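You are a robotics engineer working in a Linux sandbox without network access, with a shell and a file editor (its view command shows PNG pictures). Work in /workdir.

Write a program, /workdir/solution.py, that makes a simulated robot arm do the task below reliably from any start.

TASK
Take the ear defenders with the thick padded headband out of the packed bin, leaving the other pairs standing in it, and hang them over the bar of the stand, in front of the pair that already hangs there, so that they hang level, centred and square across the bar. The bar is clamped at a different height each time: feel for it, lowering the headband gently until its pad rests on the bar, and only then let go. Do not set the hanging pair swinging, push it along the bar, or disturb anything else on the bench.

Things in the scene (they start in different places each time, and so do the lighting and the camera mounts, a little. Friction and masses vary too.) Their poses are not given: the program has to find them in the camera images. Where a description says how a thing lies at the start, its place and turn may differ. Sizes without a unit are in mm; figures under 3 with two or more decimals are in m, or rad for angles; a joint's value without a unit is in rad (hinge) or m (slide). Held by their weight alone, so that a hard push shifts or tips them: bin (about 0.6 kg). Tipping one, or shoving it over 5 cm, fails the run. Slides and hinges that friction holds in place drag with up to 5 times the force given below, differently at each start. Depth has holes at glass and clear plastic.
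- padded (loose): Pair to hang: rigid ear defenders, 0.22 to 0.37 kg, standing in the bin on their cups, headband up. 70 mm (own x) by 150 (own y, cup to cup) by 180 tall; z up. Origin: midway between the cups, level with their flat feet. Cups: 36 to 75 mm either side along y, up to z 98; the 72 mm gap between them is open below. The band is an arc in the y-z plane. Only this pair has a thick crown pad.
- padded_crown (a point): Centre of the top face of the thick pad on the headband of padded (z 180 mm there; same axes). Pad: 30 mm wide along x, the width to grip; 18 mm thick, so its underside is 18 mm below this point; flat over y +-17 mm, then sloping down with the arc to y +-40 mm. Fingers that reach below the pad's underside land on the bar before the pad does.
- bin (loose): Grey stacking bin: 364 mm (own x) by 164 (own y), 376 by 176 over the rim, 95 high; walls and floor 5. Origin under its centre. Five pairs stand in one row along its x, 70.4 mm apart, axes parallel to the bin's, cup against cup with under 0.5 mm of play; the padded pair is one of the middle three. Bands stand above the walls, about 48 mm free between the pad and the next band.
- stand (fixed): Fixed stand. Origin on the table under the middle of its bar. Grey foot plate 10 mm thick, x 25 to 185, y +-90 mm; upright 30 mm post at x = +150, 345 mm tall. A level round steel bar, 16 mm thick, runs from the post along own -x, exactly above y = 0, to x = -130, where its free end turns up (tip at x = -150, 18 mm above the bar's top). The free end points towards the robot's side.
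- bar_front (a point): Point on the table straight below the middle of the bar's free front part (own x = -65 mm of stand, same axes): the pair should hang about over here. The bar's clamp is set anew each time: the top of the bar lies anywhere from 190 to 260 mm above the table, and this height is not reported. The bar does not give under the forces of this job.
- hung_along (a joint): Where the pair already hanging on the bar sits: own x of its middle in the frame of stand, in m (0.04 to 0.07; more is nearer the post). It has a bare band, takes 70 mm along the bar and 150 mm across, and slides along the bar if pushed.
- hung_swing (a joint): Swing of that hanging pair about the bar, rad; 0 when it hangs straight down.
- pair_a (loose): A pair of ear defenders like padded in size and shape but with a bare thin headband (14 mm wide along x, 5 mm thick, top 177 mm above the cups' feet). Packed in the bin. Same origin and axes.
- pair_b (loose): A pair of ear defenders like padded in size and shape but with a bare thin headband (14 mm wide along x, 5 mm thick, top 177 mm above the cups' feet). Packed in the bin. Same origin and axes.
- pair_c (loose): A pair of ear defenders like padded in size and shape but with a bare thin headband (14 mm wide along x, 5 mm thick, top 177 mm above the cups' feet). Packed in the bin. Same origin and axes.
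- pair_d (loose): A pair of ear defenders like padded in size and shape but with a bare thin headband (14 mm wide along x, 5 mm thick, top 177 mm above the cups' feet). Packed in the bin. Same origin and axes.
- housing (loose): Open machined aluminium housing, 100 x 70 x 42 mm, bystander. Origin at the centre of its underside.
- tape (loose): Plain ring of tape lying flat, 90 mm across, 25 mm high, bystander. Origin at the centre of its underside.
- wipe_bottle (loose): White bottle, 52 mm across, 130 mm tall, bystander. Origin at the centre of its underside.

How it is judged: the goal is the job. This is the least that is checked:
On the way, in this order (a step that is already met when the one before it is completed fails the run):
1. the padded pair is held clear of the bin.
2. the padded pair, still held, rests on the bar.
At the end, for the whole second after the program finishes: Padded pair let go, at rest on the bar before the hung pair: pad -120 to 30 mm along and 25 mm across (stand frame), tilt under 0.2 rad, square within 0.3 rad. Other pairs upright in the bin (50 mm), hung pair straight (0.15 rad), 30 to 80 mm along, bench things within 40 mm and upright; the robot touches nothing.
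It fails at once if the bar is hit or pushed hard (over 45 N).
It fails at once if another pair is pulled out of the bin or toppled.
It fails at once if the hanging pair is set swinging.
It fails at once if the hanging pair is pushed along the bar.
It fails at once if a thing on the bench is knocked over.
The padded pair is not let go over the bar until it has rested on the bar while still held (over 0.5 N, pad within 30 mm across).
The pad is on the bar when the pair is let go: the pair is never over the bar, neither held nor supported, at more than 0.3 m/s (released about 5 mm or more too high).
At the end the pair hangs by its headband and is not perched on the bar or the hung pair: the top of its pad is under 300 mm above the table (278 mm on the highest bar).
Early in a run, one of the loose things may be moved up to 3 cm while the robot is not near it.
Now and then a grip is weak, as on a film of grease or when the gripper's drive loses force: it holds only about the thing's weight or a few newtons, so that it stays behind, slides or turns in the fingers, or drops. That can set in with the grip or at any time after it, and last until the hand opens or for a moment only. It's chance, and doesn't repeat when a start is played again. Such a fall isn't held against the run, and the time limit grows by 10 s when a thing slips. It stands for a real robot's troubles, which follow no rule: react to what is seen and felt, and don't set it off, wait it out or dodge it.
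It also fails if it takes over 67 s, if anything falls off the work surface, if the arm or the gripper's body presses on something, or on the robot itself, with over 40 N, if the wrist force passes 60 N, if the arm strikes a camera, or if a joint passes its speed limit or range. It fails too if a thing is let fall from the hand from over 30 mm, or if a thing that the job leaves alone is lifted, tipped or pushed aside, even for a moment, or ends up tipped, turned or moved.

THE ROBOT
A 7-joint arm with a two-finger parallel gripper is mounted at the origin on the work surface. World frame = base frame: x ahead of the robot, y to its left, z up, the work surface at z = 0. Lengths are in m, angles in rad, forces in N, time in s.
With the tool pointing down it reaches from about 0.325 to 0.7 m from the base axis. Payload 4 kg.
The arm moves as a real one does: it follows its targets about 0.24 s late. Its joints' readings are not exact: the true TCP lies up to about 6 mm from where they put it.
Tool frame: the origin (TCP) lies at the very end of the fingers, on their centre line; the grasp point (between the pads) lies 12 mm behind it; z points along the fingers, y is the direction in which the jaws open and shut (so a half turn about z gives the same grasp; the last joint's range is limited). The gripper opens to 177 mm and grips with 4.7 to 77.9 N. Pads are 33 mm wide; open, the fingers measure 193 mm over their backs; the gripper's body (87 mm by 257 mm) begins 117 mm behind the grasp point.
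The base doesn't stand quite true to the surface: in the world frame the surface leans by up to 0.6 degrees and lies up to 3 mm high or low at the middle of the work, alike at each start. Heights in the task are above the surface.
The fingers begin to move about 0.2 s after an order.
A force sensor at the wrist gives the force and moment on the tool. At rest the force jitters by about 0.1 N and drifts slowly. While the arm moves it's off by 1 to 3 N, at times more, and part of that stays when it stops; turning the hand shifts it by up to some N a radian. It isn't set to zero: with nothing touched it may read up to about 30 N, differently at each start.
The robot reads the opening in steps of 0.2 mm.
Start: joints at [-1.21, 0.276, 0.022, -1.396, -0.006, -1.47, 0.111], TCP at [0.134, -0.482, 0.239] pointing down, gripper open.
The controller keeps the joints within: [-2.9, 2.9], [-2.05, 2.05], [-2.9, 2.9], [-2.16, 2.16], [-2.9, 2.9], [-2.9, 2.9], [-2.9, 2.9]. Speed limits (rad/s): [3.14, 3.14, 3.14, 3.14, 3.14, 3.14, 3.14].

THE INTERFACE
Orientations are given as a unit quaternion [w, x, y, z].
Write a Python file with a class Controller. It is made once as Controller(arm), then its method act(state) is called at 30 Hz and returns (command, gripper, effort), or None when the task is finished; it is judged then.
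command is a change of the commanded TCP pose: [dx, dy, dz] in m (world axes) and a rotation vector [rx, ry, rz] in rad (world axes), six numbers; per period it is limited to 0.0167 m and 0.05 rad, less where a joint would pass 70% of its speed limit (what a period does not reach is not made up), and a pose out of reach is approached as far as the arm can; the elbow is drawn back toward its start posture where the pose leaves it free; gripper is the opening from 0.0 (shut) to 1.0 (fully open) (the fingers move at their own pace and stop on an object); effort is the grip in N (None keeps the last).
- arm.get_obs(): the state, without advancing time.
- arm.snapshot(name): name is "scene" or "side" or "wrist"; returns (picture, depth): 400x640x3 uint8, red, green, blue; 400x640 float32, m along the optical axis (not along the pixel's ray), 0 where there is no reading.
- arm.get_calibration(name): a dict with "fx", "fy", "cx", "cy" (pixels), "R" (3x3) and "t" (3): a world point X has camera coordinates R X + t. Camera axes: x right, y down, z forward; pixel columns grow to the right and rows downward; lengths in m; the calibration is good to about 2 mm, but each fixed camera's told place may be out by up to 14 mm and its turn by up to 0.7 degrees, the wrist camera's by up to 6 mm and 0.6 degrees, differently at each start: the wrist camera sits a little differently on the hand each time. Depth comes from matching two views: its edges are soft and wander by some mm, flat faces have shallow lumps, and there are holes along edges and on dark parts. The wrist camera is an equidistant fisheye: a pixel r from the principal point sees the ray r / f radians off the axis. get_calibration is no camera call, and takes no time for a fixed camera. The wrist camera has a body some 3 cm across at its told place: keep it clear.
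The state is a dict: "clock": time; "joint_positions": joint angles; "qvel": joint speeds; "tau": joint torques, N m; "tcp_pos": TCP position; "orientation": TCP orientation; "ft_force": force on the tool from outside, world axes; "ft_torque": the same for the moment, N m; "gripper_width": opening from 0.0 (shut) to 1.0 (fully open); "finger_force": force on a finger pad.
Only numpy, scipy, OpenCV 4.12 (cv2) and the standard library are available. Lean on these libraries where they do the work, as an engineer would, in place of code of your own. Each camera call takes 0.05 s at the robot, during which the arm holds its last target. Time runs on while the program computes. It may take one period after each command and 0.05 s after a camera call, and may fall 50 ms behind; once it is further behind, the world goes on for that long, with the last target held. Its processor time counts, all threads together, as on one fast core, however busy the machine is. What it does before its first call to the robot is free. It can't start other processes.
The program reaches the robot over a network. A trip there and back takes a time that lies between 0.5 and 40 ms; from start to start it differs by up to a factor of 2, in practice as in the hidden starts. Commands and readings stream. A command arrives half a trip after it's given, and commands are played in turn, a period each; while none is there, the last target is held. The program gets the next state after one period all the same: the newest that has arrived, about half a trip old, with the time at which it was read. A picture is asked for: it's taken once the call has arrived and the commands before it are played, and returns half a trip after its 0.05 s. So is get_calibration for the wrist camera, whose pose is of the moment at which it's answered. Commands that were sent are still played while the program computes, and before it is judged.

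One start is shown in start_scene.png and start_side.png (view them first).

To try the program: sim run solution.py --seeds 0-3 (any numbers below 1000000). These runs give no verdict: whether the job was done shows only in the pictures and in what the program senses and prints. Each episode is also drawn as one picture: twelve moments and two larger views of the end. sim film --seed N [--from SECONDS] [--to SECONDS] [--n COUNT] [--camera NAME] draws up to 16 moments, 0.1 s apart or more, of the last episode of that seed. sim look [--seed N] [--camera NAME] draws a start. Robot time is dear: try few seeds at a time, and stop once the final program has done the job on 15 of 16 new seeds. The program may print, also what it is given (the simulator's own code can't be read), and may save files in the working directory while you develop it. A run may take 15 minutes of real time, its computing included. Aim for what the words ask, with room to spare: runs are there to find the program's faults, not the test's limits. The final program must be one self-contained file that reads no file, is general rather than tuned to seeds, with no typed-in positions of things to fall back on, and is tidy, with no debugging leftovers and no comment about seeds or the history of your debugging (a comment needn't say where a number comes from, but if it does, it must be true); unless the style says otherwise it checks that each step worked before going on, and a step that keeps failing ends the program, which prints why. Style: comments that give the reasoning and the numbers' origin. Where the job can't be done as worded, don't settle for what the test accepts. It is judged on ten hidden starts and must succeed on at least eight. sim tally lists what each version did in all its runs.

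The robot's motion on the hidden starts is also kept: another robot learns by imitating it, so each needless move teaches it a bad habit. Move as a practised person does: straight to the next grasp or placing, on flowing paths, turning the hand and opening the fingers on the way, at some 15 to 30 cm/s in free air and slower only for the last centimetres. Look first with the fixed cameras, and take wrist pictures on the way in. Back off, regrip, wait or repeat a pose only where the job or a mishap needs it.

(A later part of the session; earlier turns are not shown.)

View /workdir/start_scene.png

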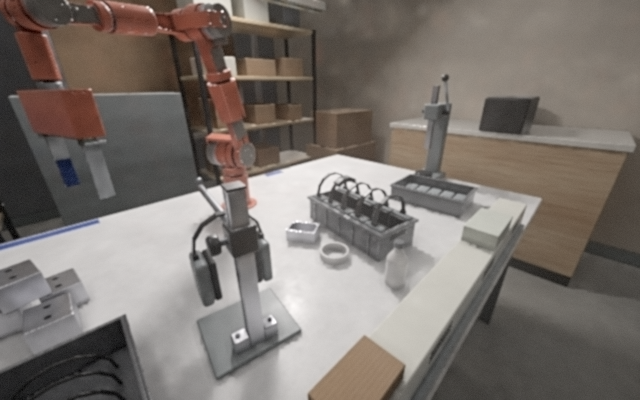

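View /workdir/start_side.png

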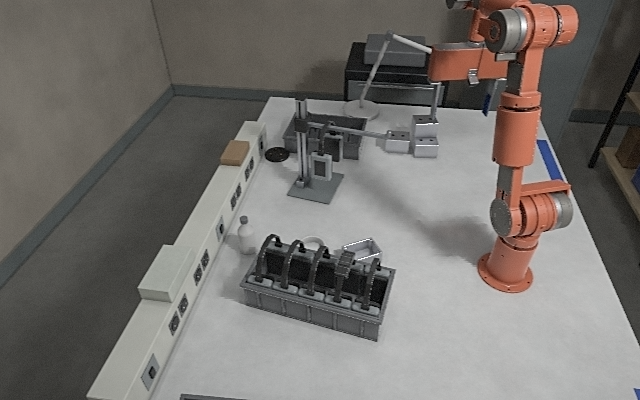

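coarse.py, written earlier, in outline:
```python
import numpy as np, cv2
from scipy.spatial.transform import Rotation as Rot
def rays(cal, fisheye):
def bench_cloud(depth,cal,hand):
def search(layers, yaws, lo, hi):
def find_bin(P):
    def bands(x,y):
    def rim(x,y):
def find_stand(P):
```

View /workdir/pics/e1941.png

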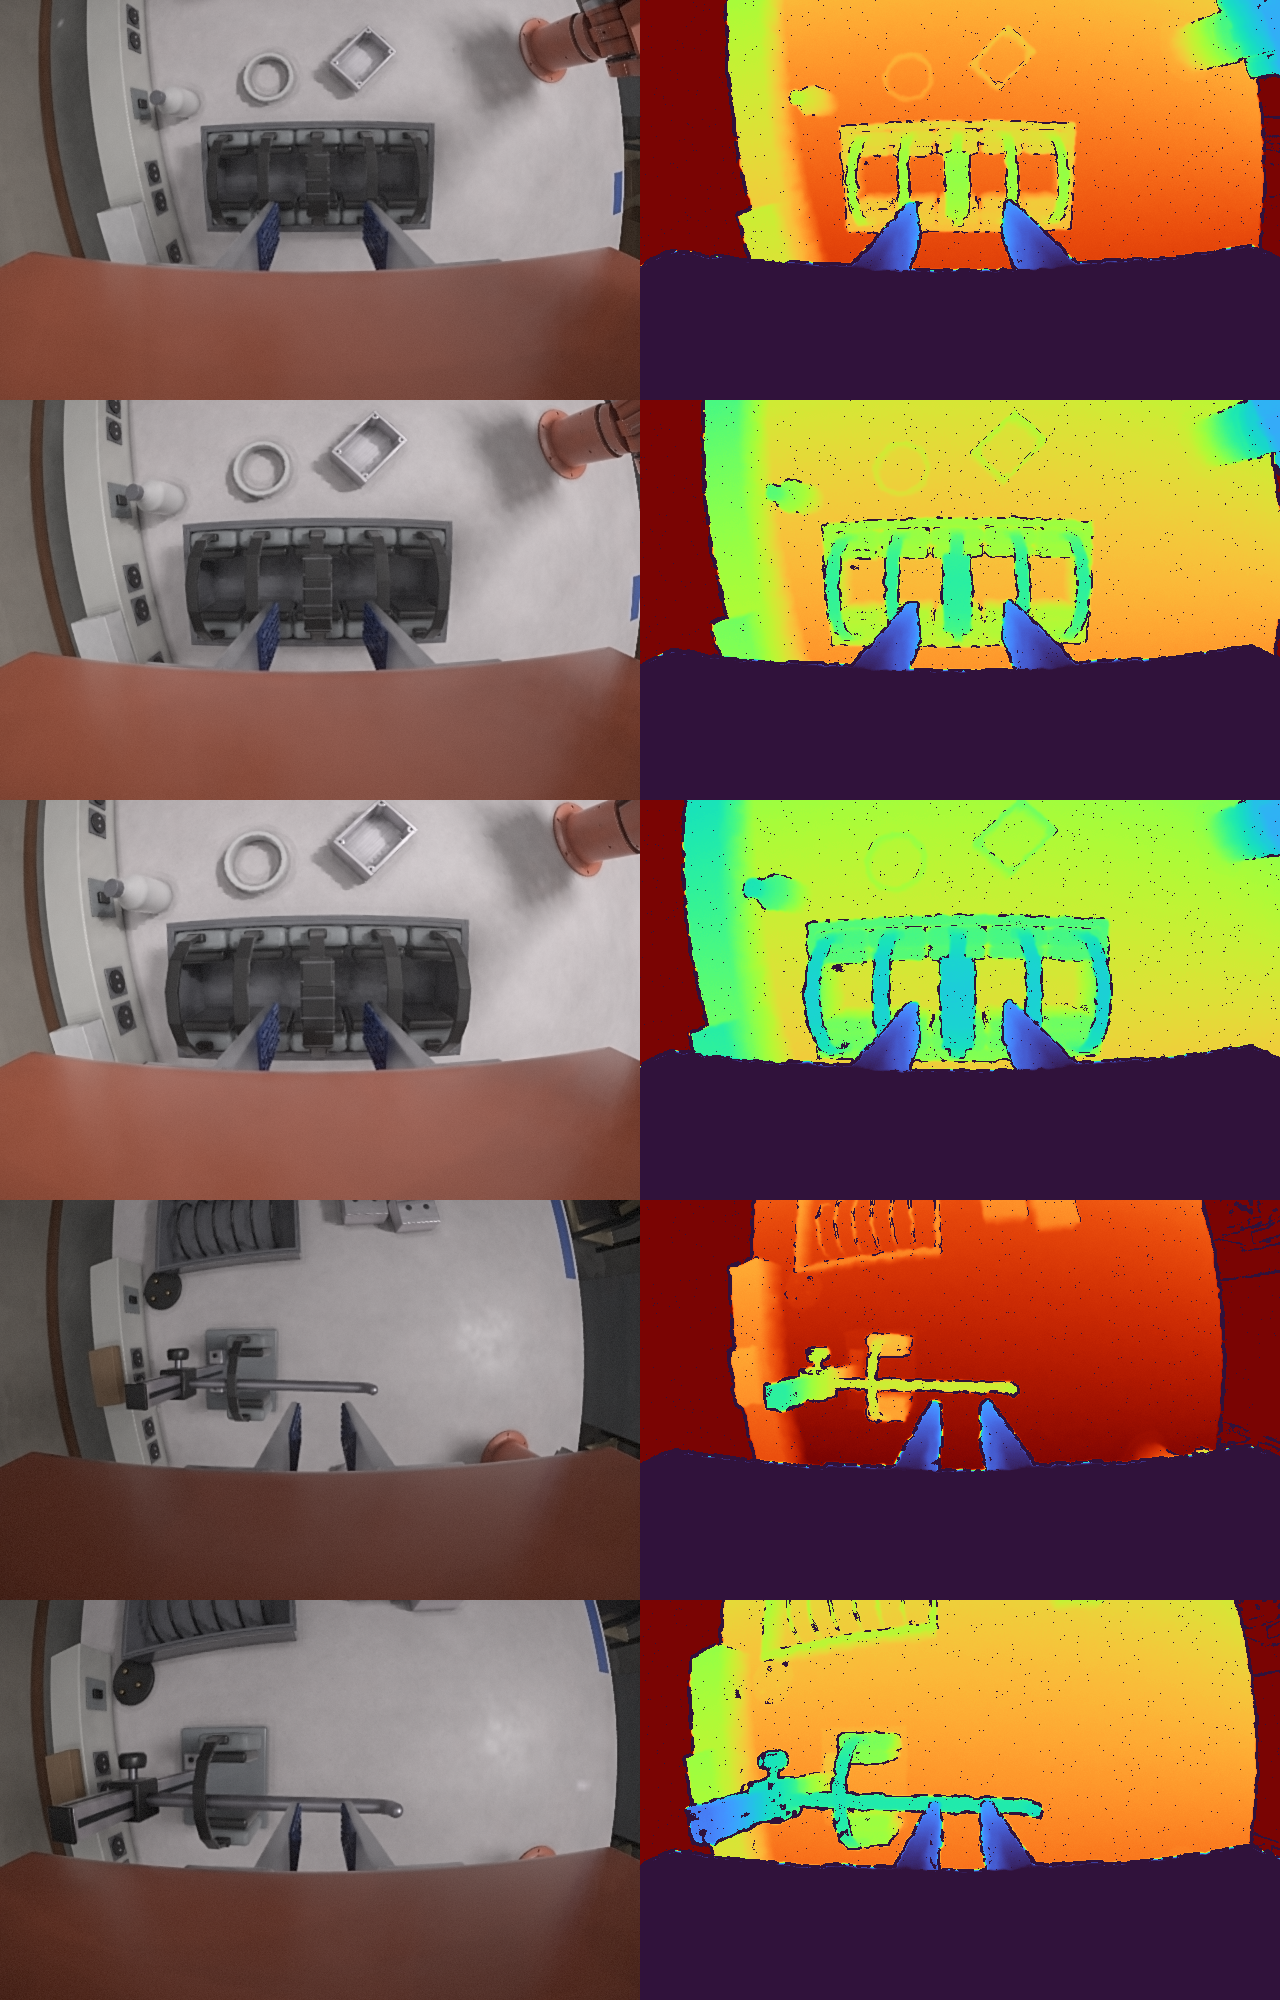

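```bash
cd /workdir; cat > fk.py <<'E'
import pickle,numpy as np,itertools
from scipy.spatial.transform import Rotation as Rot
from scipy.optimize import least_squares
np.set_printoptions(precision=4,suppress=True,linewidth=200)
S=[l[0] for f in('e1941','e1940') for l in pickle.load(open('data/%s.pkl'%f,'rb'))[0]][::5]
Q=np.array([s['joint_positions'] for s in S]);P=np.array([s['tcp_pos'] for s in S]);R=Rot.from_quat(np.roll([s['orientation'] for s in S],-1,1))
def fr(sg):
    r=Rot.identity(len(Q));o=[]
    for i in range(7):
        r=r*Rot.from_rotvec(np.outer(Q[:,i]*sg[i],[0,0,1] if i%2==0 else [0,1,0]));o.append(r)
    return o
res=[]
for sg in itertools.product((1,-1),repeat=7):
    d=fr(sg)[-1].inv()*R; res.append(((d*d.mean().inv()).magnitude().max(),sg,d.mean().as_rotvec()))
res.sort(key=lambda t:t[0]);print(res[:3])
for r in res[:2]:
  F=fr(r[1]);A=np.stack([np.tile([0,0,1.],(len(Q),1))]+[F[i].apply([0,0,1.]) for i in(1,3,5)],-1).reshape(-1,4)
  L=np.linalg.lstsq(A,P.ravel(),rcond=None)[0];print(L,abs(A@L-P.ravel()).max())
E
python3 fk.py; cat > an2.py <<'E'
import pickle,numpy as np,cv2,glob
from coarse import *
np.set_printoptions(precision=4,suppress=True,linewidth=200)
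def plot(a,b,c,ra,rb,px,cr):
    im=np.zeros((int((rb[1]-rb[0])/px)+1,int((ra[1]-ra[0])/px)+1,3),np.uint8)
    for g in np.arange(np.ceil(ra[0]*100),ra[1]*100): im[:,int((g/100-ra[0])/px)]=90 if g==0 else 40
    for g in np.arange(np.ceil(rb[0]*100),rb[1]*100): im[int((rb[1]-g/100)/px)]=90 if g==0 else 40
    k=(a>ra[0])&(a<ra[1])&(b>rb[0])&(b<rb[1])
    col=cv2.applyColorMap(np.clip((c[k]-cr[0])/(cr[1]-cr[0])*255,20,245).astype(np.uint8)[:,None],cv2.COLORMAP_TURBO)
    if col is not None:
      for i in(0,-1):
        for j in (0,-1): im[((rb[1]-b[k])/px).astype(int)+i,((a[k]-ra[0])/px).astype(int)+j]=col[:,0]
    return im
def toolcloud(dep,c,st):
    W=((rays(c,True)*dep[...,None])[dep>0]-c['t'])@c['R']
    R=Rot.from_quat(np.roll(st['orientation'],-1)).as_matrix()
    return (W-st['tcp_pos'])@R,W
if __name__=='__main__':
  rows=[]
  for f in sorted(glob.glob('data/g*')):
    d=pickle.load(open(f,'rb'));(im,dep),c=d['wrist'];st=d['obs']
    R=Rot.from_quat(np.roll(st['orientation'],-1)).as_matrix()
    print((-c['R'].T@c['t']-st['tcp_pos'])@R,(c['R']@R).ravel())
    T,W=toolcloud(dep,c,st);T=T[(abs(T[:,0])<.04)&(T[:,2]<.03)]
    rows.append(np.vstack([plot(T[:,0],-T[:,2],abs(T[:,1]),(-.04,.04),(-.02,.12),.0004,(.08,.1)),plot(abs(T[:,1]),-T[:,2],T[:,1],(.05,.13),(-.02,.12),.0004,(-.1,.1))[:,:201]]))
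  cv2.imwrite('pics/a.png',np.hstack(rows))
  rows=[]
  for f in ('e1941','e1940'):
    log,pics=pickle.load(open('data/%s.pkl'%f,'rb'))
    for n,(im,dep),c,a,b in (pics[3],pics[5]):
        T,W=toolcloud(dep,c,b);h=W[:,2]
        k=abs(T[:,1])<.02;k2=abs(T[:,0])<.017;k3=(h>.15)&(h<.2)
        rows.append(np.hstack([plot(T[k,0],h[k],T[k,1],(-.1,.1),(.07,.23),.0005,(-.02,.02)),plot(T[k2,1],h[k2],T[k2,0],(-.16,.16),(.07,.23),.0005,(-.02,.02)),plot(T[k3,1],T[k3,0],h[k3],(-.16,.16),(-.08,.08),.0005,(.15,.19))[:321]]))
  cv2.imwrite('pics/b.png',np.vstack(rows))
E
python3 an2.py
```

View /workdir/pics/a.png

View /workdir/pics/b.png

```text
[(np.float64(6.643494757285847e-16), (1, 1, 1, -1, 1, -1, 1), array([ 0.    , -0.    ,  3.1416])), (np.float64(0.03828550884667622), (1, -1, 1, 1, 1, 1, 1), array([-0.0226, -0.0064,  3.1415])), (np.float64(0.6817566512291622), (-1, -1, -1, 1, -1, 1, -1), array([-0.006,  0.   ,  0.133]))]
[3.1809 0.5897 0.357  3.4704] 0.058639611581046275
[-0.0243 -0.8861 -0.227  -1.2428] 0.2170467904885172
[ 0.0667 -0.0029 -0.2237] [-0.0001  1.     -0.0014 -0.9807 -0.0004 -0.1957 -0.1957  0.0013  0.9807]
[ 0.0667 -0.0029 -0.2237] [-0.0001  1.     -0.0014 -0.9807 -0.0004 -0.1957 -0.1957  0.0013  0.9807]
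[ 0.0667 -0.0029 -0.2237] [-0.0001  1.     -0.0014 -0.9807 -0.0004 -0.1957 -0.1957  0.0013  0.9807]
[ 0.0667 -0.0029 -0.2237] [-0.0001  1.     -0.0014 -0.9807 -0.0004 -0.1957 -0.1957  0.0013  0.9807]
[ 0.0667 -0.0029 -0.2237] [-0.0001  1.     -0.0014 -0.9807 -0.0004 -0.1957 -0.1957  0.0013  0.9807]
[ 0.0667 -0.0029 -0.2237] [-0.0001  1.     -0.0014 -0.9807 -0.0004 -0.1957 -0.1957  0.0013  0.9807]
```

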